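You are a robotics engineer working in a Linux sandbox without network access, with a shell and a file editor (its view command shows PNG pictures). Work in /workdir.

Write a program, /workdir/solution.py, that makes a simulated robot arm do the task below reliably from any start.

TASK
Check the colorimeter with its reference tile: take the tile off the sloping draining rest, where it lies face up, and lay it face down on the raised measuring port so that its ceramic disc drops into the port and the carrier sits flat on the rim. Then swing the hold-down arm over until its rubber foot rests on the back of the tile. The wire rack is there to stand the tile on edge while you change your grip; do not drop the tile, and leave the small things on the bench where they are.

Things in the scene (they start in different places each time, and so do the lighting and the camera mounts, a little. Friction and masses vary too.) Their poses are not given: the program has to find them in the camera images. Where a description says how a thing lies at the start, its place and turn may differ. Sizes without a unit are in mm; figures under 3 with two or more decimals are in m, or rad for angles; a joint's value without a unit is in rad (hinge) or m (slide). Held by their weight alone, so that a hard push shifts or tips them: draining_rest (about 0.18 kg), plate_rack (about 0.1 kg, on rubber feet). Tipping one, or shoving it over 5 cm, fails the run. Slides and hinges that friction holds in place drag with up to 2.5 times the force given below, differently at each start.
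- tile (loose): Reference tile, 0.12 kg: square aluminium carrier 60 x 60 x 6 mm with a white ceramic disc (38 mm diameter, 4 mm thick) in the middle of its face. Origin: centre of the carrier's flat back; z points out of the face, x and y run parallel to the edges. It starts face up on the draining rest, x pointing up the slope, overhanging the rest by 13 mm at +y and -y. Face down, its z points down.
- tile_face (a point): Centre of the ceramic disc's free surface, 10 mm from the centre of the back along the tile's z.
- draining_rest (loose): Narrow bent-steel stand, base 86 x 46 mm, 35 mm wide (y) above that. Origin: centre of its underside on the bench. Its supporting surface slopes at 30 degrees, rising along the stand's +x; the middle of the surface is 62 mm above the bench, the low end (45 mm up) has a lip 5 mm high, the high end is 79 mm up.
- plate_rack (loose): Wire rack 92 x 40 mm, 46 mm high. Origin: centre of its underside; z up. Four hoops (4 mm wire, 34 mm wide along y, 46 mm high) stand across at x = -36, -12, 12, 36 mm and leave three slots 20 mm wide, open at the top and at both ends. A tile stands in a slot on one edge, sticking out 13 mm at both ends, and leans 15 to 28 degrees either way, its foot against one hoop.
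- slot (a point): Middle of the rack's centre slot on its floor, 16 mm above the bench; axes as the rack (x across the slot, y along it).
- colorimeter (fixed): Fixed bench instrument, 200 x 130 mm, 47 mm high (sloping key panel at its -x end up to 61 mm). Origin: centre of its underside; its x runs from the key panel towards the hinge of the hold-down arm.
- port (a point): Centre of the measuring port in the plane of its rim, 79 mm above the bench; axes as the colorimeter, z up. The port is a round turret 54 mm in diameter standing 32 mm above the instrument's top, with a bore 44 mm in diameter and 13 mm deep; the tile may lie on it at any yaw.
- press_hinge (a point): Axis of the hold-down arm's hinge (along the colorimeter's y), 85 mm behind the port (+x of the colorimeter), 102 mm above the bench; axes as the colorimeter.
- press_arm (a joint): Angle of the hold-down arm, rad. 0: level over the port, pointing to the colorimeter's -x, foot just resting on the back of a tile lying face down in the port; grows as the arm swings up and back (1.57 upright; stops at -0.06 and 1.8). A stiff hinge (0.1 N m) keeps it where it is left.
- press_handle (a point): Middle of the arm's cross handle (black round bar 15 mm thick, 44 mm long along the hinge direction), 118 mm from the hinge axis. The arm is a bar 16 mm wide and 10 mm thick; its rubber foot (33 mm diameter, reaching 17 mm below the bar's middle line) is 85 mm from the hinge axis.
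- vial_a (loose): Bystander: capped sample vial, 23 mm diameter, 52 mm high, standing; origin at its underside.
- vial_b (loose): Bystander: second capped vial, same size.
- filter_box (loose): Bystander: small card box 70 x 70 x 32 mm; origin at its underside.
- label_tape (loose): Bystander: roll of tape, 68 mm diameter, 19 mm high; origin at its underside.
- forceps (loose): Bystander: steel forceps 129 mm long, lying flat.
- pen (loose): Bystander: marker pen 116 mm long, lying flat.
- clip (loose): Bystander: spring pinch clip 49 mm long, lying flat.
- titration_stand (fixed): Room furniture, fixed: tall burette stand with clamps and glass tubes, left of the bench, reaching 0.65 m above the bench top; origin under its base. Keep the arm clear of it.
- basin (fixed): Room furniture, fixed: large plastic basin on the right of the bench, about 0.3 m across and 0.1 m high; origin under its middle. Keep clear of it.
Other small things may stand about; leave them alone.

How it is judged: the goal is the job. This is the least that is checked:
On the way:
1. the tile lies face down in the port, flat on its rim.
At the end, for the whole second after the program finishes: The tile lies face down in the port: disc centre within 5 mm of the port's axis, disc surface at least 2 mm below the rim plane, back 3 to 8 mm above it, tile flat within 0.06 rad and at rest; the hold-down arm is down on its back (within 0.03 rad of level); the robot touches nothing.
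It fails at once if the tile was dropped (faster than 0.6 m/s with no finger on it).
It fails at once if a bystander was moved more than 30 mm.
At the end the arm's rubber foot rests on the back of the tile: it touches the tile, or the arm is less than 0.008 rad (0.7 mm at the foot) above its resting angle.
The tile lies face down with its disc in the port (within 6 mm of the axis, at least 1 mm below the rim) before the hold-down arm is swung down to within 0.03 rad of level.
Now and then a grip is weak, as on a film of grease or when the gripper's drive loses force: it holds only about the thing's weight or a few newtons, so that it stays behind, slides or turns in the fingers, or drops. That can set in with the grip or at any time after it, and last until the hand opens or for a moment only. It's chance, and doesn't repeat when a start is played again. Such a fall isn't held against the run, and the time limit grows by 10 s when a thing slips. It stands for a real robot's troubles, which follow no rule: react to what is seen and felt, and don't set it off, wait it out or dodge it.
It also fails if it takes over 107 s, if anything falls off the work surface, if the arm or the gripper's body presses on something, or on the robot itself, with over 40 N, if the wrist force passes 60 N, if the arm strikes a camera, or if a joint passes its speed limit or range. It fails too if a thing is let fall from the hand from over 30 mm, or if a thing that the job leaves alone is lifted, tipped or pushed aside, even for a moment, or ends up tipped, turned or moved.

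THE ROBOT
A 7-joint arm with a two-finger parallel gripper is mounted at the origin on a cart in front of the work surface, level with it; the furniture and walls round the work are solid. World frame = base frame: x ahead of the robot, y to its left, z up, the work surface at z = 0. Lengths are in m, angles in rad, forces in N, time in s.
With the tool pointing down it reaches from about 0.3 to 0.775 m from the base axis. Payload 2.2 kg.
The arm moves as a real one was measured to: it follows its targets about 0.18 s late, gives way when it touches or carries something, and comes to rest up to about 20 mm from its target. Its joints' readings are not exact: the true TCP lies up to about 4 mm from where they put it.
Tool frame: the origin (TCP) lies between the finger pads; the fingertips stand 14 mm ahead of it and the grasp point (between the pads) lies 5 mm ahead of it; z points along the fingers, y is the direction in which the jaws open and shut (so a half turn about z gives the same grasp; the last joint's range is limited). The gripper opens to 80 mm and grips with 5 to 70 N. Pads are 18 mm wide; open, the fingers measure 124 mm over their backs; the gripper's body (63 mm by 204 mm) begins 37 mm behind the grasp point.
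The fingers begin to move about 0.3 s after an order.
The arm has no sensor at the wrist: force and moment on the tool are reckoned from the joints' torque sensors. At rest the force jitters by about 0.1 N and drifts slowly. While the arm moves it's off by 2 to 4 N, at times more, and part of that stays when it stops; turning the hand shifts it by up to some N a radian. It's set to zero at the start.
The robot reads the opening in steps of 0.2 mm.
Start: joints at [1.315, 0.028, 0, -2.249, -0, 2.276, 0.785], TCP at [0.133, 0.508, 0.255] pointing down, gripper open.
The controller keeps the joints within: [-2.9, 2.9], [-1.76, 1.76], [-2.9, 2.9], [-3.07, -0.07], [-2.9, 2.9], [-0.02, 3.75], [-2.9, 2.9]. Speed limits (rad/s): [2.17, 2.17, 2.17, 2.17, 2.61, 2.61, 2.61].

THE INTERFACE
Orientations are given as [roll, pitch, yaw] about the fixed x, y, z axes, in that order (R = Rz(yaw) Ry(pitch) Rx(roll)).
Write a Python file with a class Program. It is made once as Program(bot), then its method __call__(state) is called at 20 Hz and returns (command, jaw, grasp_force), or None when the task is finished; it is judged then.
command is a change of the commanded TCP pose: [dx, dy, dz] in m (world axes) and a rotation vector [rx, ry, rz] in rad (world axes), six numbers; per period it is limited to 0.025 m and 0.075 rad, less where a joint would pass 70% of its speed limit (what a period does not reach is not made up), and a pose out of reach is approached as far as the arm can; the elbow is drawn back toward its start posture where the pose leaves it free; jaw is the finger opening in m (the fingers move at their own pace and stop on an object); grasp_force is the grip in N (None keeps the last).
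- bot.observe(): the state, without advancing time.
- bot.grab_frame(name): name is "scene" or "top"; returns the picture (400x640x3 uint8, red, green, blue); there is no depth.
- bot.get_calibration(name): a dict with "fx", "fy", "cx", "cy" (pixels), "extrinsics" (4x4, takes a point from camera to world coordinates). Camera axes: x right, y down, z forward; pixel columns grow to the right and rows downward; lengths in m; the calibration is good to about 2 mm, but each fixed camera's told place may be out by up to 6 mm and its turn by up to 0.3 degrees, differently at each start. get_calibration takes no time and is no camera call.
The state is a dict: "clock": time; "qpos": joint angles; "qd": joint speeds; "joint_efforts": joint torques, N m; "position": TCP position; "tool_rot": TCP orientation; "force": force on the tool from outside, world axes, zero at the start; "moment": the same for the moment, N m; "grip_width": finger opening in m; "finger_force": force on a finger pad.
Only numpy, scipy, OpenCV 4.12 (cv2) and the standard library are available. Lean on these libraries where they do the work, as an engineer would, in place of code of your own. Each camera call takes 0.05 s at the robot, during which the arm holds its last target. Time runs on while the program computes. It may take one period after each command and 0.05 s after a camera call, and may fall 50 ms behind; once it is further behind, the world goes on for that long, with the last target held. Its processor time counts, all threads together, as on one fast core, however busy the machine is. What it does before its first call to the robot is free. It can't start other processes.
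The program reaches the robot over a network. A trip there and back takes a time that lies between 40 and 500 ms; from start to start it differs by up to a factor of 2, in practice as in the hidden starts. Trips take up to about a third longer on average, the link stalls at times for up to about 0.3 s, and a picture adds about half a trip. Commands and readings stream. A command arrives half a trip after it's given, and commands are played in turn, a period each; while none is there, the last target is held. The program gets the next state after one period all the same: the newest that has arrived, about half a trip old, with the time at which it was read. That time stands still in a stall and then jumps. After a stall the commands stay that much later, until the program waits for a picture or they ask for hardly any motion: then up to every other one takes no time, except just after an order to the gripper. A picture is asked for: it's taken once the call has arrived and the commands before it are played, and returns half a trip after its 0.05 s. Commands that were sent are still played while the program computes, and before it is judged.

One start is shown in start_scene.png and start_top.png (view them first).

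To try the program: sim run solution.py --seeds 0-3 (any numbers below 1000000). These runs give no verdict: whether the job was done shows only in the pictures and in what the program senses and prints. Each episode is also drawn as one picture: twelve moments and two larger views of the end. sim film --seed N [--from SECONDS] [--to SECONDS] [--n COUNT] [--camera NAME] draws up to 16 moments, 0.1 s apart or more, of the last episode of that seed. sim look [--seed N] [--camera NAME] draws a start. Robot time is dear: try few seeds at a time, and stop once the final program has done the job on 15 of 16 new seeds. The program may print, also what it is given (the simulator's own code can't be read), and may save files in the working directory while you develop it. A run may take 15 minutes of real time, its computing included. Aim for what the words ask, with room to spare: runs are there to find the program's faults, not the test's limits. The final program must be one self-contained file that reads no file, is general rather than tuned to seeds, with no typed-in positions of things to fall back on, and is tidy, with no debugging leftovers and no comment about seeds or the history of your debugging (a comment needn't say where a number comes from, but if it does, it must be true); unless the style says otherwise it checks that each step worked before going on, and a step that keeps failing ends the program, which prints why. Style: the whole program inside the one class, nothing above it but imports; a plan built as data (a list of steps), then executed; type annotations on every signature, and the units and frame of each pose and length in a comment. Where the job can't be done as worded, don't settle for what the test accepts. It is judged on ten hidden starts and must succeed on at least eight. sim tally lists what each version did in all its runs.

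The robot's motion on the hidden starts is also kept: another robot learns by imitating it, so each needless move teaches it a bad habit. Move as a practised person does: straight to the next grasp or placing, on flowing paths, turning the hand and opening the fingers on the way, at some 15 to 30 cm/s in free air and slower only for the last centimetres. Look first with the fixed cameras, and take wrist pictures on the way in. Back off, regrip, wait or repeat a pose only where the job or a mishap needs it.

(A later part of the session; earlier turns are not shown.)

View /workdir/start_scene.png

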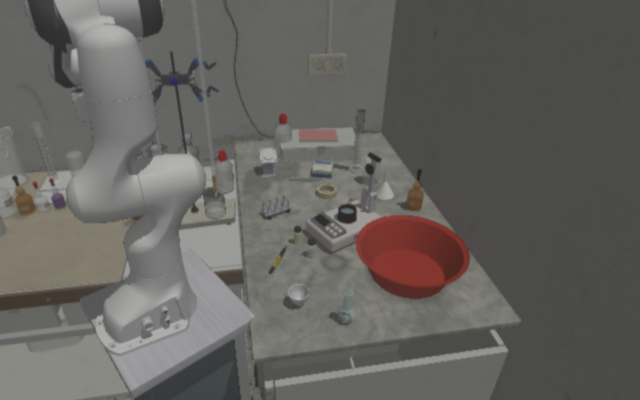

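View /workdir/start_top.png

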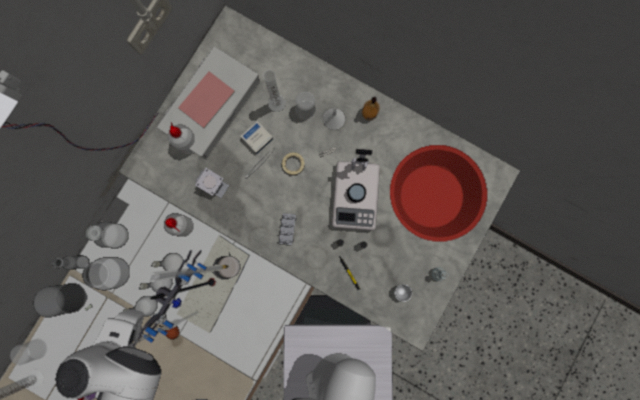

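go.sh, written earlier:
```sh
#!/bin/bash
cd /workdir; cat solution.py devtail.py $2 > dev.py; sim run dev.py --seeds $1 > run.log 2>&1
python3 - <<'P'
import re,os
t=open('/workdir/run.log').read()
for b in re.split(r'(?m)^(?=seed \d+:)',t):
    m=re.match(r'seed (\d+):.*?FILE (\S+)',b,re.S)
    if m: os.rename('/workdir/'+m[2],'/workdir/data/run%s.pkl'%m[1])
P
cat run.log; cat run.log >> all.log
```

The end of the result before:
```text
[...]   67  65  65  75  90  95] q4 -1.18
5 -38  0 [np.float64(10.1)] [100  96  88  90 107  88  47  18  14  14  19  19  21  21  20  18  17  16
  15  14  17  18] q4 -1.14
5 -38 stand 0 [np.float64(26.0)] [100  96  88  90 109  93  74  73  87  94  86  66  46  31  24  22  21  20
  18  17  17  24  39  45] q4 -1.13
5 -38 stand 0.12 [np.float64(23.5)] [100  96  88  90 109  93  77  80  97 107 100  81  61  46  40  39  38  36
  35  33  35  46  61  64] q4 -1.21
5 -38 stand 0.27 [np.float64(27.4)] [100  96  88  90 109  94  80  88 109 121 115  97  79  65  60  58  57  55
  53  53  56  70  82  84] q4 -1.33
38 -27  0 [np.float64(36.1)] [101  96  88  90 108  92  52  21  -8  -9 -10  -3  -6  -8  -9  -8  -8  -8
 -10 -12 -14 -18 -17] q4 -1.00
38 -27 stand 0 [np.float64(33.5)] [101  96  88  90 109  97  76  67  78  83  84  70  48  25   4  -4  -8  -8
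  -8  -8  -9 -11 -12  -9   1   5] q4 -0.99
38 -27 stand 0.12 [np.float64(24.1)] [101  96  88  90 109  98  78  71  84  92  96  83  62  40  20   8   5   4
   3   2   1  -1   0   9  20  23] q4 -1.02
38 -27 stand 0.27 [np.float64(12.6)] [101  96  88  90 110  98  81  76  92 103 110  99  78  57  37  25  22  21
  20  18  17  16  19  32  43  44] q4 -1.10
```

```bash
cd /workdir; export OMP_NUM_THREADS=1 OPENBLAS_NUM_THREADS=1; for v in 0.62 0.54 0.47; do sed -i -E "s/(self.stand\[0, 3\]\) - )0\.[0-9]+/\1$v/" solution.py; python3 off.py '[*range(24),38]' > off.log; echo $v; awk '/rest/{s=$1}{for(i=1;i<=NF;i++) if(($i=="room" && $(i+1)<6) || ($i=="stand" && $(i-1)=="|" && $(i+1)<22)|| $0~/ws0\.[12]/) {print s,$0;break}}' off.log | cut -c1-110; done
```

```text
0.62
1      take hd 0.47 tilt -38 slot 0 ws0.27 | stand 37 | 5.3s room 7 (ob 3 at 99%) play 0.14 (j4) vmax 2.01 q [
5      take hd 0.28 tilt -43 slot 0 w0.0 | stand 14 | 4.9s room 8 (ob 3 at 98%) play 0.13 (j4) vmax 2.41 q [ 0
10      take hd 0.86 tilt -33 slot 0 ws0 | stand 21 | 3.2s room 18 (ob 1 at 98%) play 0.06 (j6) vmax 1.57 q [ 
10      lay hd -0.44 tilt 40 slot 0 w0.0 | stand 10 | 3.8s room 10 (ob 0 at 18%) play 0.22 (j6) vmax 2.18 q [ 
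19      take hd 0.46 tilt -33 slot 0 ws0.27 | stand 31 | 5.4s room 10 (ob 3 at 99%) play 0.14 (j4) vmax 1.80 q
20      lay hd 1.41 tilt 53 slot 0 wl0.0 | stand 78 | 4.2s room 5 (ob 2 at 98%) play 0.34 (j6) vmax 1.07 q [-0
23      lay hd 0.93 tilt 53 slot 0 wl0.0 | stand 55 | 4.6s room 4 (ob 6 at 48%) play 0.36 (j4) vmax 1.23 q [-0
38      take hd 0.57 tilt -33 slot 0 ws0.27 | stand 29 | 5.4s room 10 (ob 3 at 99%) play 0.11 (j4) vmax 1.92 q
0.54
1      take hd 0.47 tilt -38 slot 0 ws0.27 | stand 37 | 5.2s room 7 (ob 3 at 99%) play 0.14 (j4) vmax 1.94 q [
10      take hd 0.86 tilt -20 slot 0 w0.0 | stand 11 | 2.9s room 11 (ob 0 at 61%) play 0.06 (j6) vmax 1.29 q [
10      lay hd 1.13 tilt 53 slot 0 w0.0 | stand 20 | 3.8s room 8 (ob 5 at 98%) play 0.62 (j4) vmax 2.23 q [-0.
19      take hd 0.46 tilt -33 slot 0 ws0.27 | stand 31 | 5.2s room 10 (ob 3 at 99%) play 0.14 (j4) vmax 1.75 q
20      lay hd 1.41 tilt 53 slot 0 wl0.0 | stand 78 | 4.2s room 5 (ob 2 at 98%) play 0.34 (j6) vmax 1.07 q [-0
23      lay hd 0.93 tilt 53 slot 0 wl0.0 | stand 55 | 4.6s room 4 (ob 6 at 48%) play 0.36 (j4) vmax 1.23 q [-0
38      take hd 0.57 tilt -33 slot 0 ws0.27 | stand 29 | 5.2s room 10 (ob 3 at 99%) play 0.12 (j4) vmax 1.87 q
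0.47
0      stand hd 3.35 tilt 50 slot 24 w0.0 | stand 4 | 4.7s room 4 (ob 0 at 29%) play 0.73 (j7) vmax 1.66 q [ 0
1      take hd 0.47 tilt -38 slot 0 ws0.27 | stand 36 | 5.1s room 7 (ob 3 at 99%) play 0.14 (j4) vmax 1.87 q [
2      stand hd -0.49 tilt 27 slot -24 ws0 | stand 20 | 3.1s room 8 (ob 3 at 0%) play 0.49 (j4) vmax 1.94 q [ 
5      stand hd 0.31 tilt 27 slot 0 ws0 | stand 9 | 3.2s room 8 (ob 3 at 0%) play 0.23 (j6) vmax 1.35 q [ 0.6 
5      take hd 0.31 tilt -48 slot 0 w0.0 | stand 27 | 3.2s room 5 (ob 3 at 98%) play 0.24 (j6) vmax 1.37 q [ 0
5      lay hd 0.16 tilt 25 slot 0 wl0.0 | stand 45 | 3.9s room 5 (ob 3 at 0%) play 0.26 (j4) vmax 3.54 q [-0.3
6      stand hd -0.20 tilt 32 slot 24 ws0 | stand 18 | 3.2s room 9 (ob 3 at 0%) play 0.31 (j6) vmax 1.90 q [ 1
10      take hd 0.86 tilt -20 slot 0 w0.0 | stand 11 | 2.9s room 11 (ob 0 at 61%) play 0.06 (j6) vmax 1.29 q [
10      lay hd 1.13 tilt 53 slot 0 w0.0 | stand 20 | 3.8s room 8 (ob 5 at 98%) play 0.62 (j4) vmax 2.23 q [-0.
19      take hd 0.46 tilt -33 slot 0 ws0.27 | stand 30 | 5.1s room 10 (ob 3 at 99%) play 0.14 (j4) vmax 1.68 q
20      lay hd 1.41 tilt 53 slot 0 wl0.0 | stand 78 | 4.2s room 5 (ob 2 at 98%) play 0.34 (j6) vmax 1.07 q [-0
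23      lay hd 0.93 tilt 53 slot 0 wl0.0 | stand 55 | 4.6s room 4 (ob 6 at 48%) play 0.36 (j4) vmax 1.23 q [-0
38      take hd 0.57 tilt -33 slot 0 ws0.27 | stand 28 | 5.1s room 10 (ob 3 at 99%) play 0.12 (j4) vmax 1.83 q
```

```bash
cd /workdir; export OMP_NUM_THREADS=1 OPENBLAS_NUM_THREADS=1; sed -i -E "s/(self.stand\[0, 3\]\) - )0\.[0-9]+/\10.56/" solution.py; python3 - <<'E'
from ed import *
edit('2 + 10 * step.skew','1.5 + 60 * step.skew ** 2',
'''        goals = self._frame(np.stack([path[np.minimum(np.arange(length), len(path) - 1)]
                                      for path in paths], 1))
''','''        # Each path waits at its end for the longest, and then gets clear again.
        exits = [[pose for pose, _ in after.leave] or [after.hand] for _, _, after in ways]
        goals = self._frame(np.stack([[*path[np.minimum(np.arange(length), len(path) - 1)], out[0], out[-1]]
                                      for path, out in zip(paths, exits)], 1))
''','''        hops, track = abs(np.diff(track, axis=0)), np.array(track[1:])''','''        hops, track = abs(np.diff(track[:-2], axis=0)), np.array(track[1:])''',
'zip(trials, ways, costs, track[-1], workable)','zip(trials, ways, costs, track[length - 1], workable)',
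'''is the same for every option, so it is not weighed.''','''was weighed with the step before.''')
E
python3 off.py '[*range(24),38]' > off.log; grep -c swing off.log; awk '/rest/{s=$1}{for(i=1;i<=NF;i++) if(($i=="room" && $(i+1)<6) || ($i=="stand" && $(i-1)=="|" && $(i+1)<22)|| $0~/ws0\.[12]/) {print s,$0;break}}' off.log | cut -c1-110
sed -i "s/^DROPS.*/DROPS = {0: []}/" drop.py; ./go.sh 38,19,10 | grep -v 'FILE\|drawn'
```

```text
25
1      take hd 0.47 tilt -38 slot 0 ws0.27 | stand 37 | 5.2s room 7 (ob 3 at 99%) play 0.14 (j4) vmax 1.96 q [
5      take hd 0.28 tilt -43 slot 0 w0.0 | stand 14 | 4.9s room 8 (ob 3 at 98%) play 0.13 (j4) vmax 2.41 q [ 0
19      take hd 0.46 tilt -33 slot 0 ws0.2 | stand 23 | 5.2s room 9 (ob 3 at 99%) play 0.14 (j4) vmax 1.81 q [
20      lay hd 1.41 tilt 53 slot 0 wl0.0 | stand 78 | 4.2s room 5 (ob 2 at 98%) play 0.34 (j6) vmax 1.07 q [-0
23      lay hd 0.93 tilt 53 slot 0 wl0.0 | stand 55 | 4.6s room 4 (ob 6 at 48%) play 0.36 (j4) vmax 1.23 q [-0
38      take hd 0.57 tilt -33 slot 0 ws0.27 | stand 29 | 5.2s room 10 (ob 3 at 99%) play 0.12 (j4) vmax 1.88 q
seed 38: ran (41.97 s, 1.53 s of it while the program computed)
  peaks (forces smoothed over 0.04 s; joint_speed as a share of its limit): {'wrist_N': 8.35, 'joint_speed': 0.63}
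  printed:
    0.7 == _take (0.57, -0.58, 0.0, 'stand', 0.27)
    7.5 look bias [ 0.4  3.7 -0.5] hold None track [-0.6 -0.1 -0.1 -0.   0.1 -0. ] cpu 0.12
    9.4 rest err [ 0.3  1.  -0.9 -0.3  0.3  0.1] F [ 0.3  1.9 -0.1]
    10.3 jaw 65.4 35.6 err [ 0.2  0.4 -1.  -0.1  0.3 -0. ]
    10.3 == _stand (3.52, 0.0, 0.02, 'stand', 0.0)
    15.6 look bias [0.4 2.2 0.8] hold [  -3.6    1.4 -117. ] track [-1.3  1.4 -4.9  0.   0.  -0.4] cpu 0.21
    17.5 rest err [ 1.1  2.2  8.9  0.2 -0.3 -0.8] F [2.2 3.5 6.7]
    18.4 jaw 74.7 0.0 err [ 0.2  1.9  7.   0.1  0.1 -0.6]
    18.4 == _take (3.52, -0.35, 0.0, '', 0.0)
    22.0 look bias [ 1.7 -1.8  1.4] hold None track [-2.3  1.4 -0.6 -0.3  0.1  0. ] cpu 0.15
    23.7 rest err [-1.7  0.6 -0.1  0.1  0.1 -0.2] F [-0.7  1.3  2. ]
    24.6 jaw 59.5 39.8 err [-1.1  1.6  0.1  0.1  0.  -0.2]
    24.6 == _lay (1.3, 0.0, 0.0, 'lever', 0.0)
    29.0 look bias [ 3.5  0.6 -0.1] hold [  2.3   2.7 -52.3] track [-2.3  1.2 -2.4  0.2  0.2 -0. ] cpu 0.33
    31.1 rest err [-1.3  0.1  1.4 -0.2 -0.3 -0.2] F [-1.3  0.7 -0.5]
    31.8 jaw 73.5 0.0 err [-1.2  1.   1.5 -0.   0.2 -0.1]
    33.7 seat [-1.  -0.6  0.5 -1.9 -0.4  0. ] 5.7
    33.7 == _swing (3.18, 0.0, 0.0, 'lever', 0.0)
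    38.6 rest err [ 2.   2.4  6.  -0.2 -0.5 -0.2] F [-2.3  1.7 10.4]
    Done: the tile is in the port and the hold-down arm is on it.
seed 19: ran (41.68 s, 1.93 s of it while the program computed)
  peaks (forces smoothed over 0.04 s; joint_speed as a share of its limit): {'wrist_N': 8.51, 'joint_speed': 0.63}
  printed:
    0.7 == _take (0.46, -0.58, 0.0, 'stand', 0.2)
    7.9 look bias [-6.1  5.3  1.9] hold None track [-0.8 -0.2 -0.2 -0.   0.2 -0.1] cpu 0.08
    9.8 rest err [ 0.4  0.7 -0.8 -0.1  0.3 -0. ] F [ 0.7  1.3 -2.8]
    10.6 jaw 62.2 37.4 err [ 0.2  0.4 -1.   0.   0.3 -0.1]
    10.6 == _stand (3.18, 0.0, 0.0, 'stand', 0.0)
    15.8 look bias [-4.8  5.5 -0.8] hold [  -4.     4.5 -118.1] track [-0.6  1.7 -5.7 -0.  -0.2 -0.4] cpu 0.19
    17.6 rest err [-0.6  0.4  4.5  0.  -0.1 -0.7] F [-2.6  0.7  1.7]
    18.3 jaw 74.5 0.0 err [-0.6  0.9  3.6  0.1 -0.  -0.6]
    18.3 == _take (3.18, -0.47, 0.0, '', 0.0)
    21.9 look bias [-3.3  2.2  0.4] hold None track [-2.   0.6 -1.1 -0.2  0.   0.3] cpu 0.12
    23.6 rest err [-1.4  0.8 -0.  -0.2 -0.   0.3] F [-1.2  0.8 -1.3]
    24.4 jaw 59.7 38.5 err [-1.6  1.6 -1.2 -0.2  0.1  0.3]
    24.4 == _lay (1.02, 0.0, 0.0, 'lever', 0.0)
    28.6 look bias [-1.9  4.4 -0.2] hold [  2.2   2.9 -45.5] track [-3.2  0.8 -4.4  0.  -0.1 -0.4] cpu 0.33
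    30.7 rest err [-1.2 -1.1  1.2 -0.3 -0.3 -0.1] F [ 1.3  0.4 -1.3]
    31.5 jaw 74.5 0.0 err [-0.8  0.9  1.6 -0.1  0.2 -0.2]
    33.2 seat [-0.4 -0.1  0.3  0.9  0.1  0. ] 8.5
    33.2 == _swing (3.22, 0.0, 0.0, 'lever', 0.0)
    38.3 rest err [ 1.4  2.6  5.8 -0.1 -0.4 -0.2] F [-2.6  0.4  6.7]
    Done: the tile is in the port and the hold-down arm is on it.
seed 10: ran (49.45 s, 3.18 s of it while the program computed)
  peaks (forces smoothed over 0.04 s; joint_speed as a share of its limit): {'wrist_N': 7.67, 'joint_speed': 0.73}
  printed:
    0.6 == _take (-0.1, -0.58, 0.0, '', 0.0)
    7.5 look bias [-2.   4.3  2.3] hold None track [-3.7 -0.9 -1.4 -0.  -0.  -0. ] cpu 0.08
    9.3 rest err [ 0.4  0.2 -1.   0.1  0.3 -0.1] F [-0.   0.5  0.5]
    10.2 jaw 59.5 40.0 err [ 0.2  0.2 -1.1  0.   0.3 -0.1]
    10.2 == _stand (0.86, 0.0, -0.02, '', 0.0)
    14.1 look bias [-0.7 -1.4 -0.2] hold [  -4.3    4.2 -117.9] track [-1.1  0.7 -1.1 -0.5 -0.7  0.3] cpu 0.23
    15.9 rest err [ 0.2  3.2  3.3 -1.1 -0.5  0.3] F [-2.  -0.4  3.3]
    16.6 jaw 72.6 0.0 err [ 0.3  3.2  3.4 -1.1 -0.5  0.3]
    16.6 == _take (0.86, -0.35, 0.0, '', 0.0)
    19.8 look bias [ 0.2 -0.7 -0.1] hold None track [-1.7  0.3 -2.1 -0.2  0.6  0.8] cpu 0.09
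    21.3 rest err [ 0.6  1.3 -0.8 -0.6  0.6  0.8] F [-1.5 -0.4  1.5]
    22.1 jaw 59.5 39.9 err [ 1.1  1.4 -1.2 -0.5  0.6  0.8]
    22.1 == _lay (1.13, 0.0, 0.0, '', 0.0)
    Try 1 failed at 'lay': the tile slipped out of the fingers.
    23.0 == _recover
    23.9 rest err [ 1.4 -0.2 -0.2 -0.5  0.7  0.6] F [ 0.5 -0.2 -0.1]
    26.8 find [ 0.428  0.172  0.045  0.864 -1.271  0.   ]
    26.8 == _take (0.86, -0.35, 0.0, 'stand', 0.0)
    30.4 look bias [0.2 0.  0. ] hold None track [ 1.   1.5 -1.8 -0.1  0.6  0.4] cpu 0.12
    31.9 rest err [ 0.6  1.1 -0.8 -0.3  0.7  0.5] F [-0.7  1.5  1.1]
    32.7 jaw 59.5 39.9 err [ 0.7  1.3 -0.7 -0.3  0.7  0.6]
    32.7 == _lay (1.13, 0.0, 0.0, '', 0.0)
    36.8 look bias [ 0.7  0.9 -0.4] hold [  1.4   2.5 -52.9] track [-1.4  1.2 -4.4 -0.3  0.4 -0.7] cpu 0.31
    38.8 rest err [ 0.2  0.9  4.3 -0.6  0.2 -0.4] F [-1.9  1.6  2.3]
    39.5 jaw 73.5 0.0 err [-0.7  1.3  2.1 -0.6  0.4 -0.7]
    41.1 seat [ 1.8  1.   0.6 -1.  -0.8  0. ] 4.5
    41.1 == _swing (3.33, 0.0, 0.0, 'lever', 0.0)
    46.2 rest err [ 3.8  3.2  5.6 -0.8 -0.3 -0. ] F [-0.7 -2.7  7.9]
    Done: the tile is in the port and the hold-down arm is on it.
3 run
```

```bash
cd /workdir; export OMP_NUM_THREADS=1 OPENBLAS_NUM_THREADS=1; python3 - <<'E'
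from rv import *
ims=[]
for s in (38,19):
    D,P=loadrun(s);print([round(a[0]['grip_width']*1e3,1) for a in D['ticks'] if a[5]=='_stand'][::5])
    L=[L for L in D['looks'] if L['tag']=='_stand'][0];vs=setup(P,L);P.bias=L['bias2'];P.stage=P.stage._replace(hold=L['hold2'])
    ims.append(np.hstack([overlay(P,v,P._hand_marks(v)[2].items) for v in vs]))
cv2.imwrite('z.png',np.vstack(ims)[...,::-1])
E
```

View /workdir/z.png

```text
[65.4, 65.4, 65.4, 65.4, 65.4, 65.4, 65.4, 65.4, 65.4, 65.4, 65.4, 65.4, 65.4, 65.4, 65.4, 65.4, 65.4, 65.4, 65.4, 65.4, 65.4, 65.4, 65.4, 65.4, 65.4, 65.4, 65.4, 65.4, 71.5]
[62.2, 62.2, 62.2, 62.2, 62.2, 62.2, 62.2, 62.2, 62.2, 62.2, 62.2, 62.2, 62.2, 62.2, 62.2, 62.2, 62.2, 62.2, 62.2, 62.2, 62.2, 62.2, 62.2, 62.0, 62.0, 62.0, 70.6]
```

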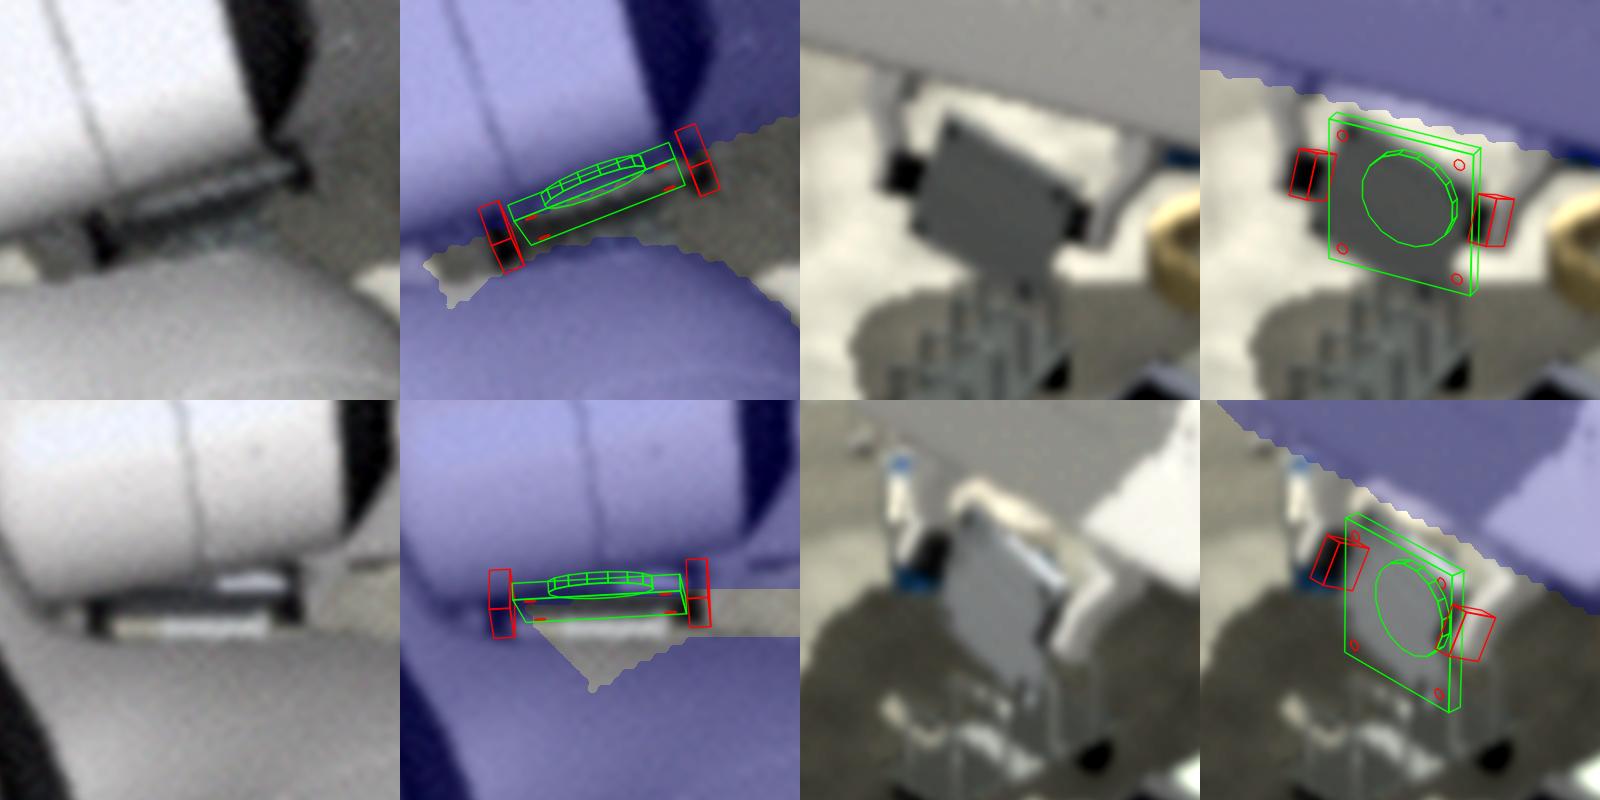

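```bash
cd /workdir; export OMP_NUM_THREADS=1 OPENBLAS_NUM_THREADS=1; python3 - <<'E'
from ed import *
edit('''A *hold*
    is [x, z, tilt] of the tile in the hand's axes. A *way* is a list of (pose, speed in m/s on the
    stretch that leads to it).''','''A *hold*
    is [x, z, tilt, twist about its own z] of the tile in the hand's axes. A *way* is a list of
    (pose, speed in m/s on the stretch that leads to it).''',
'# rad by which the grip turns the tile in its plane, clockwise from above',"# rad by which the hand is turned in the tile's plane, clockwise from above",
'''        if step.skew:
            frame = self._frame(tile)
            normal = frame[:3, 2] * np.sign(frame[2, 2])
            tile = self._pose(self._nudged(frame, np.r_[0, 0, 0, -step.skew * normal]), tile[3])
''','''        # In a skewed grip the tile does not turn with the hand but stays twisted between the pads.
        twist = -step.skew * np.sign(np.cos(tile[4]))
        tile = self._pose(self._frame(tile) @ self._upright([0, 0, 0], -twist), tile[3])
''','self._hold(grip, tile))','np.r_[self._hold(grip, tile), twist])',
'''        self.stage = after._replace(hold=self._hold(self._hand(), after.tile))
''','''        # A twisted tile holds the fingers 0.0245 m per rad farther apart than a square one.
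        twist = np.sign(after.hold[3]) * (self.state["grip_width"] - 0.0595) / 0.0245
        self.stage = after._replace(hold=np.r_[self._hold(self._hand(), after.tile), twist])
''','[0.015, 0.015, 0.2]','[0.015, 0.015, 0.2, 0.2]','< 0.066','< 0.069',
'''        """The hold that a hand pose has on a tile pose."""''','''        """The hold that a hand pose has on a tile pose, but for its twist."""''',
'''        x, z, tilt = np.moveaxis(hold, -1, 0)
        return np.diag([1, -1, -1, 1]) @ self._frame(np.stack([x, 0 * x, -z, 0 * x, tilt, 0 * x], -1))
''','''        x, z, tilt, twist = np.moveaxis(hold, -1, 0)
        flip, zero = np.diag([1, -1, -1, 1]), 0 * x
        return (flip @ self._frame(np.stack([x, zero, -z, zero, tilt, zero], -1))
                @ self._frame(np.stack([zero, zero, zero, twist, zero, zero], -1)) @ flip)
''','x, z, tilt = self.stage.hold','x, z, tilt, twist = self.stage.hold',
'''                                     z * np.cos(turn) - x * np.sin(turn) + slide * draws[:, 4], tilt + turn])''','''                                     z * np.cos(turn) - x * np.sin(turn) + slide * draws[:, 4],
                                     tilt + turn, np.full(len(turn), twist)])''',
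'''            return self._holding(tile(0.0005, height, lean), stage.hold)
''','''            return self._holding(self._moved(tile(0.0005, height, lean), askew), stage.hold)
''','''        face = side * np.array([np.cos(step.heading), np.sin(step.heading), 0])
''','''        face = side * np.array([np.cos(step.heading), np.sin(step.heading), 0])
        # Shift (m, world) that brings the foot of a twisted tile to the middle of the slot's floor.
        askew = 0.03 * stage.hold[3] * np.array([face[1], -face[0], 0]) + [0, 0, 0.016 * abs(stage.hold[3])]
''')
edit('[1e3, 1e3, 57.3])','[1e3, 1e3, 57.3, 57.3])',fn='devtail.py')
E
cat > t35.py <<'E'
from off import *
P=solution.Program(Bot(load(38)));P._survey();plan=P._plan();print(plan[0]);st=P.stage
a,b,af=P._ways(plan[0],st);T=P._frame(af.hand)@P._held(af.hold);print(P._offset(T,P._frame(P._turned(st.tile,plan[0].heading))).round(4))
a,b,af2=P._ways(plan[1],af);T=P._frame(af2.hand)@P._held(af.hold);print((np.linalg.inv(P.rack)@T@[[.03,-.03],[0,0],[0,0],[1,1]]).round(4).T)
E
python3 t35.py; sed -i "s/^DROPS.*/DROPS = {0: [('_stand', 1, 12)]}/" drop.py; rm -f data/lock*; ./go.sh 37 drop.py | grep -v 'FILE\|drawn'; ./go.sh 38,0 | grep -v 'FILE\|drawn'
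```

```text
Step(action='take', heading=np.float64(0.5718864680194411), tilt=np.float64(-0.5759586531581288), slot=0.0, avoid='stand', skew=0.27)
[ 0.  0.  0.  0. -0.  0.]
[[ 1.93e-02 -1.00e-04  2.19e-02  1.00e+00]
 [ 2.97e-02 -1.61e-02  7.88e-02  1.00e+00]]
seed 37: ran (54.76 s, 2.62 s of it while the program computed)
  peaks (forces smoothed over 0.04 s; joint_speed as a share of its limit): {'wrist_N': 10.39, 'joint_speed': 0.66}
  printed:
    0.5 == _take (0.23, -0.35, 0.0, '', 0.0)
    drops [('_stand', 1, 12)]
    6.7 look bias [ 2.2  2.5 -0.4] hold None track [-3.5 -0.9 -4.8  0.1  0.  -0. ] cpu 0.16
    8.2 rest err [ 0.4  0.6 -0.8  0.1  0.3 -0. ] F [5.1 3.8 0.2]
    9.0 jaw 59.5 40.0 err [ 0.5  0.4 -1.3  0.1  0.3 -0. ]
    9.0 == _stand (2.95, 0.0, 0.02, '', 0.0)
    9.6 DROP
    Try 1 failed at 'stand': the tile slipped out of the fingers.
    10.5 == _recover
    11.5 rest err [ 0.7  1.9 -0.1 -0.2  0.   0.4] F [ 1.  -0.6  0. ]
    14.9 find [ 0.53   0.204  0.004 -3.102  3.142  0.   ]
    14.9 == _take (0.04, -0.75, 0.0, '', 0.0)
    19.0 look bias [2.1 2.2 0.3] hold None track [-4.1 -2.5 -4.3  0.1 -0.1 -0.2] cpu 0.12
    20.8 rest err [ 4.6 -0.1  4.   0.1  0.9 -0.1] F [ 7.2  5.8 -0.1]
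    21.6 jaw 58.3 40.1 err [ 3.2 -3.   3.3 -0.   0.7  0.2]
    21.6 == _stand (2.95, 0.0, 0.02, '', 0.0)
    26.7 look bias [2.4 2.4 0.9] hold [   0.7   10.6 -138.1    0. ] track [-0.4  2.1 -5.1  0.1 -0.3 -0.4] cpu 0.47
    28.5 rest err [-1.1 -0.3  0.6  0.1 -0.2 -0.5] F [ 2.2 -6.2 -0.4]
    29.3 jaw 75.6 0.0 err [-1.   0.9  0.1  0.2 -0.1 -0.5]
    29.3 == _take (2.95, -0.35, 0.0, '', 0.0)
    33.1 look bias [4.1 0.1 0.8] hold None track [-2.9  0.9 -0.9  0.3  0.3  0.1] cpu 0.16
    35.0 rest err [-0.2  2.4  1.7 -0.2 -0.2  0.2] F [ 2.3 -4.9 -1.9]
    35.8 jaw 59.5 39.9 err [-0.5  2.5  1.7 -0.2 -0.2  0.2]
    35.8 == _lay (0.24, 0.0, 0.0, 'lever', 0.0)
    40.8 look bias [2.6 1.2 1.3] hold [  3.7   6.2 -52.3   0. ] track [-2.5  1.1 -2.2  0.1 -0.9  0.2] cpu 0.45
    42.9 rest err [ 0.6  0.8  0.7 -0.  -0.2 -0.2] F [1.8 3.2 0.3]
    43.6 jaw 72.9 0.0 err [ 0.6  0.8  0.7 -0.  -0.2 -0.2]
    45.3 seat [ 1.9 -0.6 -0.  -0.9 -0.2  0. ] 6.0
    45.3 == _swing (3.07, 0.0, 0.0, 'lever', 0.0)
    51.5 rest err [ 1.5 -0.5  7.2  0.2 -0.5 -0. ] F [-1.1 -4.7  9.6]
    Done: the tile is in the port and the hold-down arm is on it.
1 run
seed 38: ran (41.98 s, 1.27 s of it while the program computed)
  peaks (forces smoothed over 0.04 s; joint_speed as a share of its limit): {'wrist_N': 7.98, 'joint_speed': 0.63}
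  printed:
    0.7 == _take (0.57, -0.58, 0.0, 'stand', 0.27)
    7.2 look bias [ 0.3  3.9 -0.5] hold None track [-0.6 -0.1 -0.2 -0.   0.1 -0. ] cpu 0.13
    9.2 rest err [ 0.3  0.9 -0.7 -0.3  0.3  0.1] F [0.1 2.1 0. ]
    10.3 jaw 65.4 35.7 err [ 0.2  0.5 -1.  -0.   0.3 -0.1]
    10.3 == _stand (3.52, 0.0, 0.02, 'stand', 0.0)
    15.6 look bias [-1.1  3.1  1. ] hold [  -0.9    3.3 -117.9   13.7] track [-1.3  1.5 -4.9  0.   0.  -0.4] cpu 0.42
    17.4 rest err [-0.3  0.8  4.1  0.2 -0.1 -0.7] F [2.1 3.  3.6]
    18.4 jaw 75.4 0.0 err [-0.7  0.6  3.3  0.1  0.2 -0.6]
    18.4 == _take (3.52, -0.35, 0.0, '', 0.0)
    22.0 look bias [ 1.3 -1.2  0.9] hold None track [-2.1  0.5 -0.6 -0.2  0.1 -0.1] cpu 0.20
    23.7 rest err [-1.7  0.7 -0.1  0.1  0.1 -0.2] F [-0.8  1.3  2.1]
    24.6 jaw 59.5 39.9 err [-0.8  0.5  0.1  0.  -0.  -0.3]
    24.6 == _lay (1.3, 0.0, 0.0, 'lever', 0.0)
    29.0 look bias [ 3.3  0.8 -0.5] hold [  2.1   2.8 -52.4   0. ] track [-2.3  1.2 -2.4  0.2  0.2 -0. ] cpu 0.51
    31.1 rest err [-1.3  0.1  2.3 -0.3 -0.3 -0.2] F [-1.4  0.5 -0.4]
    31.9 jaw 72.9 0.0 err [-1.3  1.   2.  -0.1  0.1 -0.2]
    33.7 seat [-0.6 -0.8  0.5 -0.9 -0.5  0. ] 6.0
    33.7 == _swing (3.18, 0.0, 0.0, 'lever', 0.0)
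    38.6 rest err [ 2.   2.4  5.6 -0.2 -0.5 -0.2] F [-2.1  1.8  9.9]
    Done: the tile is in the port and the hold-down arm is on it.
seed 0: ran (37.91 s, 1.62 s of it while the program computed)
  peaks (forces smoothed over 0.04 s; joint_speed as a share of its limit): {'wrist_N': 9.46, 'joint_speed': 0.73}
  printed:
    0.5 == _take (0.47, -0.66, 0.0, 'stand', 0.27)
    7.0 look bias [ 2.4  4.1 -0.5] hold None track [-0.3 -0.1 -0.4 -0.   0.2 -0.1] cpu 0.15
    8.8 rest err [ 0.3  0.9 -0.9 -0.3  0.3  0.1] F [ 3.5 -4.1 -4.5]
    9.5 jaw 65.6 35.5 err [ 0.1  0.5 -1.  -0.1  0.2  0. ]
    9.5 == _stand (0.81, 0.0, 0.02, 'stand', 0.0)
    13.4 look bias [ 0.9 -1.8  0.7] hold [  -2.5    4.1 -112.9   14.3] track [-4.3 -3.  -2.5  0.2 -0.4  0.3] cpu 0.54
    15.4 rest err [1.  3.7 4.7 0.1 0.7 0.6] F [-0.2 -4.2  8.4]
    16.0 jaw 73.3 0.0 err [-0.2  2.9  3.4 -0.   0.5  0.8]
    16.0 == _take (0.81, -0.84, 0.0, '', 0.0)
    19.7 look bias [ 0.7 -1.1  0.7] hold None track [-2.8 -0.1 -2.7  0.3  0.   0.7] cpu 0.13
    21.4 rest err [ 0.4  1.2 -1.2  0.2  0.3  0.7] F [ 1.3 -2.7 -5.7]
    22.1 jaw 59.7 39.7 err [ 0.3  1.2 -0.9  0.2  0.3  0.7]
    22.1 == _lay (-0.69, 0.0, 0.0, '', 0.0)
    25.9 look bias [ 0.5 -1.2  0.9] hold [ -0.3   1.  -25.4   0. ] track [-1.4 -1.8 -2.   0.7  0.3  0.3] cpu 0.44
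    28.1 rest err [ 1.6  2.2  4.2  0.6  0.5 -0.1] F [  2.5 -12.4   4.8]
    28.9 jaw 76.7 0.0 err [ 0.1  1.9  2.1  0.2  0.5 -0.1]
    30.7 seat [ 1.9  1.  -0.3 -0.6 -0.3  0. ] 4.4
    30.7 == _swing (-0.07, 0.0, 0.0, '', 0.0)
    34.7 rest err [ 1.7  0.4  7.  -0.   0.9  0. ] F [ 2.6 -7.1 10.4]
    Done: the tile is in the port and the hold-down arm is on it.
2 run
```

```bash
cd /workdir; awk 'length>112{print NR": "$0}' solution.py; python3 - <<'E'
import ast,re
s=open('solution.py').read();t=ast.parse(s)
print([type(n).__name__ for n in t.body])
for n in ast.walk(t):
    if isinstance(n,ast.FunctionDef):
        if n.returns is None or any(a.annotation is None and a.arg!='self' for a in n.args.args): print('annot',n.name)
        if len(re.findall(r'\b%s\b'%n.name,s))<2: print('unused',n.name)
for c in set(re.findall(r'\b[A-Z][A-Z_]{2,}\b',s))|{'Any','Callable','Generator','Iterator','Optional','Sequence','cdist','least_squares'}:
    if len(re.findall(r'\b%s\b'%c,s))<2 and not re.search(r'cv2\.'+c,s): print('const',c)
E
sed -n 1,345p solution.py
```

```text
['ImportFrom', 'ImportFrom', 'Import', 'Import', 'ImportFrom', 'ImportFrom', 'ImportFrom', 'ClassDef']
unused __init__
unused __call__
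from operator import itemgetter
from typing import Any, Callable, Generator, Iterator, NamedTuple, Optional, Sequence

import cv2
import numpy as np
from scipy.optimize import least_squares
from scipy.spatial.distance import cdist
from scipy.spatial.transform import Rotation


class Program:
    """Turns the reference tile over by way of the rack, seats it in the port and lowers the arm.

    Lengths are in m, angles in rad and frames are the world's (the robot's base) unless a comment
    says otherwise. A *frame* is a 4x4 matrix from a thing's axes to the world's. A *pose* is
    [x, y, z, heading, tilt, roll] and describes the hand (origin at the grasp point) or the tile
    (origin in the middle of the carrier). Roll is the slope of its y axis, nearly always 0. At tilt
    0 its z axis points down, and with growing tilt it swings about y towards the heading. A *hold*
    is [x, z, tilt, twist about its own z] of the tile in the hand's axes. A *way* is a list of
    (pose, speed in m/s on the stretch that leads to it).
    """

    class Failure(Exception):
        """A step did not have the effect it should have."""

    class Shape(NamedTuple):
        """Flat faces in the order in which they hide one another, in the thing's own axes (m)."""
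        corners: np.ndarray
        cuts: np.ndarray
        normals: np.ndarray
        patches: np.ndarray  # for each face, the index of its patch of one colour
        names: list  # for each patch, (material, side it faces)

    class View(NamedTuple):
        """One picture with what was known when it was taken."""
        camera: dict
        image: np.ndarray
        bands: np.ndarray
        spots: np.ndarray  # enlarged; 1 in the middle of a small dark spot, else 0
        depth: np.ndarray  # m from the camera to the arm or the gripper's body, pixel by pixel
        links: np.ndarray  # frames of the links and the hand by the joints' readings

    class Mark(NamedTuple):
        """A black part of the robot whose place in a picture tells where the hand is."""
        items: list  # (shape, frame) of the part and its surroundings, the farthest first
        index: int  # of the item that bears the part, at its origin
        probes: np.ndarray  # m, in that item's axes: where to compare it with the picture
        radius: float  # pixels round each probe
        error: float  # m by which it may be out for reasons not modelled

    class Step(NamedTuple):
        """One entry of the plan."""
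        action: str
        heading: float = 0.0  # of the hand, rad, world
        tilt: float = 0.0  # of the hand when it takes the tile, rad
        slot: float = 0.0  # middle of the slot along the rack's x, m
        avoid: str = ""  # "stand" or "lever" if the way there gives that thing a wide berth
        skew: float = 0.0  # rad by which the hand is turned in the tile's plane, clockwise from above

    class Stage(NamedTuple):
        """How things stand between two steps."""
        hand: np.ndarray  # pose, world
        leave: list  # way on which the hand gets clear, world
        tile: np.ndarray  # pose, world
        hold: Optional[np.ndarray] = None  # in the hand's axes; None if the tile is not held

    PERIOD = 0.05  # s
    FAST, NEAR, SLOW = 0.28, 0.13, 0.05  # m/s in free air, close to things, and for the last bit
    JAW_OPEN, GRIP_FORCE = 0.08, 40.0  # m, N
    TRIES = 6
    BLOW = 26.0  # N of extra force at which a way is given up

    # The arm: Denavit-Hartenberg rows (a in m, d in m, alpha in rad), and joint angles in rad.
    LINKS = np.array([[0, .333, 0], [0, 0, -1], [0, .316, 1], [.0825, 0, 1], [-.0825, .384, -1],
                      [0, 0, 1], [.088, 0, 1]]) * [1, 1, np.pi / 2]
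    TO_FLANGE, TO_GRASP, TCP_TO_GRASP = 0.107, 0.2106, 0.005  # m along the last joint's axis
    HOME = np.array([1.315, 0.028, 0, -2.249, 0, 2.276, 0.785])
    LOW = np.array([-2.9, -1.76, -2.9, -3.07, -2.9, -0.02, -2.9])
    HIGH = np.array([2.9, 1.76, 2.9, -0.65, 2.9, 3.75, 2.9])  # the elbow stays short of straight
    POSTURE_PULL = 0.033 * np.array([0, 1, 1, 1, 1, 1, 0])  # share per period
    JOINT_STEP = 0.058  # rad per period
    # How the arm gives way, fitted to its recorded motion.
    FLANGE_STIFFNESS = np.array([615, 615, 615, 12.3, 12.3, 12.3])  # N/m and N m/rad
    JOINT_STIFFNESS = np.array([31, 24, 39, 20, 28, 20, 8])  # N m/rad
    JOINT_FRICTION = 0.85 * np.array([1.32, 1.14, 0.55, 1.18, 0.72, 0.35, 0.38])  # N m
    SAG = 4.2  # N, downward at the flange

    # Heights above the bench, m.
    RIM, SLOT_FLOOR, HINGE_HEIGHT, CRUISE = 0.079, 0.016, 0.102, 0.125
    HINGE_BACK, HANDLE_REACH, HANDLE_RADIUS = 0.085, 0.118, 0.0075  # m, colorimeter's axes
    ASIDE = 0.45  # rad, bearing at which the hand waits while the cameras look for the tile
    SLOTS = (-0.024, 0.0, 0.024)  # m along the rack's x
    SCREW = 0.0243  # m from the tile's middle to its screws, along x and y
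    LEAN_RELEASE, LEAN_REST = 0.18, 0.30  # rad from upright, face downward, of the tile in a slot

    # Rough looks of each material against the bench: brightness and blueness in grey levels.
    PAINT = {"carrier": (25, 5), "disc": (45, 0), "black": (-90, 2), "black rim": (-90, 2),
             "base": (-30, 5), "far end": (15, 5), "near end": (15, 5), "leg": (-10, 5),
             "slope": (0, 5), "plate": (15, 5), "sill": (-5, 5), "post": (10, 5), "bar": (-15, 5),
             "panel": (-40, 5), "key": (40, 5), "window": (-30, 5), "finger": (20, 3)}
    # Red, green, blue to brightness and two colour differences, which count double.
    MIX = np.array([[1, 1, 1], [1, 0, -1], [1, -2, 1]]).T * [3 ** -.5, 2 * 2 ** -.5, 2 * 6 ** -.5]
    ZOOM = 3  # of the map of dark spots
    SUBPIXELS, BLUR, NOISE = 5, 0.8, 7.0  # per pixel; pixels; grey levels
    CELL = 0.003  # m, of the map of the bench
    SEARCH, FINE = 5.1, 0.3  # pixels: how far from its expected place, and how finely, a mark is sought

    # What the survey finds.
    colorimeter: np.ndarray  # frame, world
    rack: np.ndarray  # frame, world
    rest: np.ndarray  # frame, world
    stand: np.ndarray  # frame, world, under the middle of the burette clamp, x along the clamp
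    basin: np.ndarray  # frame, world
    lever: float  # rad, angle of the hold-down arm
    first_views: list
    stage: Stage

    def __init__(self, bot: Any) -> None:
        self.bot = bot
        self.shapes = self._make_shapes()
        self.balls = self._make_balls()
        self.state: dict = {}
        self.cameras: dict = {}
        self.trip = 0.0  # s, there and back over the link
        self.jaw = self.JAW_OPEN  # m, commanded
        self.joints = self.HOME.copy()  # rad, the controller's targets as reckoned here
        self.sliding = np.zeros(7)  # -1 to 1: the way each joint last moved
        self.sent = self._frames(self.HOME)[7]  # commanded frame of the hand, world
        self.assist = np.zeros(6)  # m and rad, world: added to the command against friction
        self.bias = np.zeros(3)  # m, world: where the cameras see the hand, less its reading
        self.bias_doubt = np.diag([0.0045, 0.0045, 0.002]) ** 2  # its covariance, m^2
        self.draws = np.random.default_rng(0).standard_normal((40000, 6))  # for weighing guesses
        self.aim = self._pose(self.sent, self.HOME[0])  # pose the hand is meant to have, world
        self.script = self._run()

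    def __call__(self, state: dict) -> Optional[tuple]:
        self.state = state
        command = next(self.script, None)
        return None if command is None else (command, self.jaw, self.GRIP_FORCE)

    # ------------------------------------------------------------------ the job

    def _run(self) -> Iterator[np.ndarray]:
        """Looks, plans and carries out the plan; after a mishap it looks and plans afresh."""
        actions = {"take": self._take, "stand": self._stand, "lay": self._lay, "swing": self._swing}
        try:
            self._survey()
        except self.Failure as failure:
            print(f"Stopped: {failure}.")
            return
        action = "plan"
        for attempt in range(self.TRIES):
            try:
                if attempt:
                    yield from self._recover(tile_laid=action == "swing")
                for step in self._plan():
                    action = step.action
                    yield from actions[action](step)
                print("Done: the tile is in the port and the hold-down arm is on it.")
                return
            except self.Failure as failure:
                print(f"Try {attempt + 1} failed at '{action}': {failure}.")
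        print(f"Stopped: {self.TRIES} tries have failed.")

    def _take(self, step: Step) -> Iterator[np.ndarray]:
        """Grips the tile by two opposite edges."""
        self.jaw = self.JAW_OPEN
        after = yield from self._reach(step)
        if np.linalg.norm(self._hand()[:3] - after.hand[:3]) > 0.010:
            raise self.Failure("the fingers did not get round the tile")
        yield from self._set_jaw(0.0)
        if self._has_tile() and not self._grips_firmly():
            print("The grip is weak; gripping again.")
            yield from self._set_jaw(self.JAW_OPEN)
            yield from self._set_jaw(0.0)
        if not self._has_tile():
            raise self.Failure("the fingers closed without the tile between them")
        # A twisted tile holds the fingers 0.0245 m per rad farther apart than a square one.
        twist = np.sign(after.hold[3]) * (self.state["grip_width"] - 0.0595) / 0.0245
        self.stage = after._replace(hold=np.r_[self._hold(self._hand(), after.tile), twist])

    def _stand(self, step: Step) -> Iterator[np.ndarray]:
        """Stands the tile in the rack so that it comes to lean with its face downward."""
        after = yield from self._reach(step)
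        if self._hand()[2] - after.hand[2] > 0.013:
            raise self.Failure("the tile did not reach the floor of the slot")
        self.stage = after
        yield from self._set_jaw(self.JAW_OPEN)

    def _lay(self, step: Step) -> Iterator[np.ndarray]:
        """Lays the tile face down with its disc in the port."""
        self.stage = after = yield from self._reach(step)
        yield from self._set_jaw(self.JAW_OPEN)
        yield from self._move(after.leave)
        yield from self._hold_still(3)
        views = self._views()
        tile, odds = self._locate_tile(views, after.tile)
        self.stage = self.Stage(self.aim, [], tile)
        if odds < -3 or not self._seated(tile) or self._disc_shows(views, self._flipped(tile)):
            raise self.Failure("the tile is not seated in the port")

    def _swing(self, step: Step) -> Iterator[np.ndarray]:
        """Pushes the handle over with closed fingers until the foot stops it on the tile."""
        approach, final, after = self._ways(step, self.stage)
        self.jaw = 0.0
        yield from self._move(approach + final)
        yield from self._rest()
        height = self._hand()[2] - after.hand[2]  # m above where a level arm stops the fingers
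        yield from self._move(after.leave)
        self.stage = after._replace(hand=self.aim, leave=[])
        yield from self._hold_still(4)
        self.lever = self._find_lever(self._views())
        if self.lever > 0.06 or abs(height) > 0.004:
            raise self.Failure("the hold-down arm is not resting on the tile")

    def _reach(self, step: Step) -> Generator[np.ndarray, None, Stage]:
        """Moves close to a step's place, looks, and goes on into contact; returns the stage after."""
        yield from self._move(self._ways(step, self.stage)[0])
        yield from self._hold_still(5)
        hold = self.stage.hold
        self._locate_hand(self._views())
        if hold is not None and (abs(self.stage.hold - hold) > [0.015, 0.015, 0.2, 0.2]).any():
            raise self.Failure("the tile has moved in the fingers")
        _, final, after = self._ways(step, self.stage)
        yield from self._move(final)
        yield from self._rest()
        return after

    def _recover(self, tile_laid: bool) -> Iterator[np.ndarray]:
        """Backs off after a mishap and finds out how things stand now."""
        if self.stage.hold is None or not self._has_tile():
            self.stage, self.jaw = self.stage._replace(hold=None), self.JAW_OPEN
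        yield from self._rest()
        hand, holding = self._hand(), self.stage.hold is not None
        if hand[2] < 0.25:
            # The shift (m, world): up with the tile, or else back along the fingers.
            back = np.array([0, 0, 0.04]) if holding else -0.05 * self._frame(hand)[:3, 2] + [0, 0, 0.015]
            yield from self._move([(self._moved(hand, back), self.NEAR)], np.inf)
        self.stage = self.stage._replace(hand=self.aim, leave=[])
        lost = not holding and not tile_laid
        if lost:
            routes = self._extend([(0.0, [], self.stage, self.joints)], "withdraw")
            if routes:
                yield from self._move(self._ways(routes[0][1][0], self.stage)[0])
        yield from self._hold_still(5)
        views = self._views()
        self.lever = self._find_lever(views)
        self.rack = self._refine(views, "rack", self.rack, np.zeros(2))[0]
        if holding:
            self._locate_hand(views)
        elif lost:
            self.stage = self.stage._replace(tile=self._find_tile(views))

    # ------------------------------------------------------------------ ways of the steps

    def _ways(self, step: Step, stage: Stage) -> tuple:
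        """The way to the step's place, the way on from there into contact, and the stage after."""
        ways = {"take": self._ways_take, "stand": self._ways_stand, "lay": self._ways_lay,
                "swing": self._ways_swing, "withdraw": self._ways_withdraw}
        approach, final, after = ways[step.action](step, stage)
        start = stage.leave[-1][0] if stage.leave else stage.hand
        return stage.leave + self._detour(step.avoid, start, approach[0][0]) + approach, final, after

    def _detour(self, avoid: str, start: np.ndarray, end: np.ndarray) -> list:
        """Way between two poses (world) that bends away from the burette stand or the hold-down arm."""
        way = []
        if avoid == "stand":
            limit = np.arctan2(self.stand[1, 3], self.stand[0, 3]) - 0.56  # bearing, rad
            for share in (0.15, 0.85):
                pose = start + share * (end - start)
                excess = np.arctan2(pose[1], pose[0]) - limit
                if excess > 0.03:
                    way.append(np.r_[self._upright([0, 0, 0], -excess)[:3, :3] @ pose[:3], pose[3:]])
        if avoid == "lever":
            hinge = (self.colorimeter @ [self.HINGE_BACK + 0.02, 0, 0, 1])[:2]  # m, world
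            for share in (0.25, 0.5, 0.75):
                pose = start + share * (end - start)
                radius = max(np.linalg.norm(pose[:2] - hinge), 0.18)  # m
                pose[:2] = hinge + radius * self._unit(pose[:2] - hinge)
                way.append(pose)
        return [(self._moved(pose, [0, 0, max(self.CRUISE - pose[2], 0)]), self.FAST) for pose in way]

    def _ways_take(self, step: Step, stage: Stage) -> tuple:
        """Along the fingers' line to the tile, and up with it (poses: world; lengths: m)."""
        tile = self._turned(stage.tile, step.heading)
        # In a skewed grip the tile does not turn with the hand but stays twisted between the pads.
        twist = -step.skew * np.sign(np.cos(tile[4]))
        tile = self._pose(self._frame(tile) @ self._upright([0, 0, 0], -twist), tile[3])
        grip = np.r_[tile[:4], step.tilt, tile[5]]
        fingers, along = self._frame(grip)[:3, 2], self._frame(tile)[:3, 0]
        grip[:3] -= 0.005 * (fingers @ along) * along
        # For a tile on the bench the fingertips go down until they rest lightly on it.
        grip[2] = max(grip[2], 0.009 * (np.cos(step.tilt) + abs(np.sin(step.tilt))) - 0.004)
        approach = [(self._moved(grip, -0.058 * fingers + [0, 0, 0.012]), self.FAST),
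                    (self._moved(grip, -0.040 * fingers), self.NEAR)]
        final = [(self._moved(grip, -0.033 * fingers), self.SLOW), (grip, 1.3 * self.SLOW)]
        # A tile on edge is drawn out half way between upright and its lean.
        on_edge = abs(along[2]) > 0.8
        up = np.array([0, 0, 1]) + on_edge * np.sign(along[2]) * along
        clear = self._moved(grip, up / up[2] * (0.04 if on_edge else 0.02))
        high = self._moved(clear, [0, 0, max(self.CRUISE - clear[2], 0.02)])
        if step.avoid == "stand" and not on_edge:  # the forearm may lie under the stand's clamp
            high[:2] += 0.045 * self._unit(np.array([grip[1], -grip[0]]))
        leave = [(clear, 0.7 * self.NEAR), (high, self.FAST)]
        return approach, final, self.Stage(grip, leave, tile, np.r_[self._hold(grip, tile), twist])

    def _ways_stand(self, step: Step, stage: Stage) -> tuple:
        """Down into the slot while the tile begins to lean (poses: world; lengths: m)."""
        side = np.sign(stage.hold[2])  # the face looks along the heading, or against it
        slot = self.rack @ [step.slot, 0, self.SLOT_FLOOR, 1]
        face = side * np.array([np.cos(step.heading), np.sin(step.heading), 0])
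        # Shift (m, world) that brings the foot of a twisted tile to the middle of the slot's floor.
        askew = 0.03 * stage.hold[3] * np.array([face[1], -face[0], 0]) + [0, 0, 0.016 * abs(stage.hold[3])]

        def tile(forward: float, height: float, lean: float) -> np.ndarray:
            """Pose of the tile, its middle so far (m) towards its face and above the floor."""
            middle = slot[:3] + forward * face + [0, 0, height]
            return np.r_[middle, step.heading, side * (np.pi / 2 - lean), 0]

        def hand(height: float, lean: float) -> np.ndarray:
            """Pose of the hand with the tile so high (m) over the floor, at a lean (rad)."""
            return self._holding(self._moved(tile(0.0005, height, lean), askew), stage.hold)

        approach = [(hand(0.095, 0.0), self.FAST), (hand(0.070, 0.04), self.NEAR)]
        final = [(hand(0.065, 0.04), self.SLOW), (hand(0.045, 0.08), self.SLOW),
                 (hand(0.028, self.LEAN_RELEASE), self.SLOW)]
        down = hand(0.030, self.LEAN_RELEASE)
        leave = [(self._moved(down, -0.045 * self._frame(down)[:3, 2]), self.NEAR)]
        return approach, final, self.Stage(down, leave, tile(0.003, 0.0295, self.LEAN_REST))

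    def _ways_lay(self, step: Step, stage: Stage) -> tuple:
        """Slantwise into the port and then level (poses: world; lengths: m)."""
        side = -1.0 if stage.hold[2] > 0 else 1.0  # the fingers point along the heading, or against it
        forward = side * np.array([np.cos(step.heading), np.sin(step.heading)])

        def tile(ahead: float, up: float, dip: float) -> np.ndarray:
            """Pose of the tile so far (m) from its seat, its far edge dipped by an angle (rad)."""
            middle = self.colorimeter[:2, 3] + ahead * forward
            return np.r_[middle, self.RIM + 0.003 + up, step.heading, -side * dip, 0]

        def hand(ahead: float, up: float, dip: float) -> np.ndarray:
            """Pose of the hand that holds the tile there."""
            return self._holding(tile(ahead, up, dip), stage.hold)

        # The disc's low edge drops into the bore and slides up to its wall, which centres it.
```

```bash
cd /workdir; export OMP_NUM_THREADS=1 OPENBLAS_NUM_THREADS=1; cp solution.py old4.py; sed -i -E 's/self\._rest\(\)/self._settle()/; s/def _rest\(/def _settle(/; s/self\.stand\b/self.burette/g; s/avoid == "stand"/avoid == "burette"/; s/avoid="stand"/avoid="burette"/; s/# "stand" or "lever"/# "burette" or "lever"/; s/^    stand: np.ndarray  # frame, world, under the middle of the burette clamp/    burette: np.ndarray  # frame, world, under the middle of the stand'"'"'s clamp/; s/stand_gap/burette_gap/g' solution.py
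sed -i 's/def _rest(s)/def _settle(s)/; s/super()._rest()/super()._settle()/; s/'"'"'stand'"'"', '"'"'basin/'"'"'burette'"'"', '"'"'basin/' devtail.py
python3 - <<'E'
from ed import *
edit('''                yield from self._move(self._ways(routes[0][1][0], self.stage)[0])
''','''                yield from self._move(self._ways(routes[0][1][0], self.stage)[0])
                self.stage = self.stage._replace(hand=self.aim)
''')
E
grep -n '"stand"' solution.py | cut -c1-110; awk 'length>112{print NR": "$0}' solution.py; python3 off.py '[38,5]' | cut -c1-90
```

```text
145:        actions = {"take": self._take, "stand": self._stand, "lay": self._lay, "swing": self._swing}
259:        ways = {"take": self._ways_take, "stand": self._ways_stand, "lay": self._ways_lay,
402:                standing = self._extend(held[:8], "stand")
425:        if action == "stand":
522:        if step.action == "stand":
537:             (0.03, [(self.burette, (-10, 26, 400), (112, 2, 43), 3), (self.burette, (-10, 9, 400), (86, 10, 56), 4),
538:                     (self.burette, (63, 10, 325), (0, 0, 325), 7), (self.burette, (-82, 10, 325), (0, 0, 325), 7)]),
38 rest ([0.533, 0.382], 0.57) rack ([0.482, 0.092], 0.38) col ([0.554, -0.038], 0.04) t 2
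     take hd 0.57 tilt -33 slot 0 wb0.27 | stand 29 | 5.2s room 10 (ob 3 at 99%) play 0.12
     stand hd 3.52 tilt 38 slot 24 wb0 | stand 29 | 4.8s room 10 (ob 5 at 98%) play 0.41 (
     take hd 3.52 tilt -20 slot 0 w0.0 | stand 116 | 2.9s room 10 (ob 5 at 0%) play 0.16 (
     lay hd 1.30 tilt 53 slot 0 wl0.0 | stand 116 | 4.4s room 7 (ob 2 at 98%) play 0.21 (j
     swing hd 3.18 tilt 0 slot 0 wl0.0 | stand 233 | 4.8s room 9 (ob 2 at 0%) play 0.46 (j
5 rest ([0.492, 0.337], 0.28) rack ([0.475, 0.209], 0.31) col ([0.464, 0.036], 0.16) t 2.3
     take hd 0.28 tilt -43 slot 0 w0.0 | stand 14 | 4.9s room 8 (ob 3 at 98%) play 0.13 (j
     stand hd 0.31 tilt 27 slot 0 wb0 | stand 27 | 3.4s room 8 (ob 3 at 0%) play 0.23 (j6)
     take hd 0.31 tilt -43 slot 0 w0.0 | stand 26 | 3.1s room 11 (ob 3 at 98%) play 0.24 (
     lay hd 1.10 tilt 30 slot 0 wl0.0 | stand 24 | 3.9s room 8 (ob 5 at 98%) play 0.29 (j4
     swing hd 3.30 tilt 0 slot 0 wl0.0 | stand 153 | 5.1s room 11 (ob 5 at 0%) play 0.42 (
```

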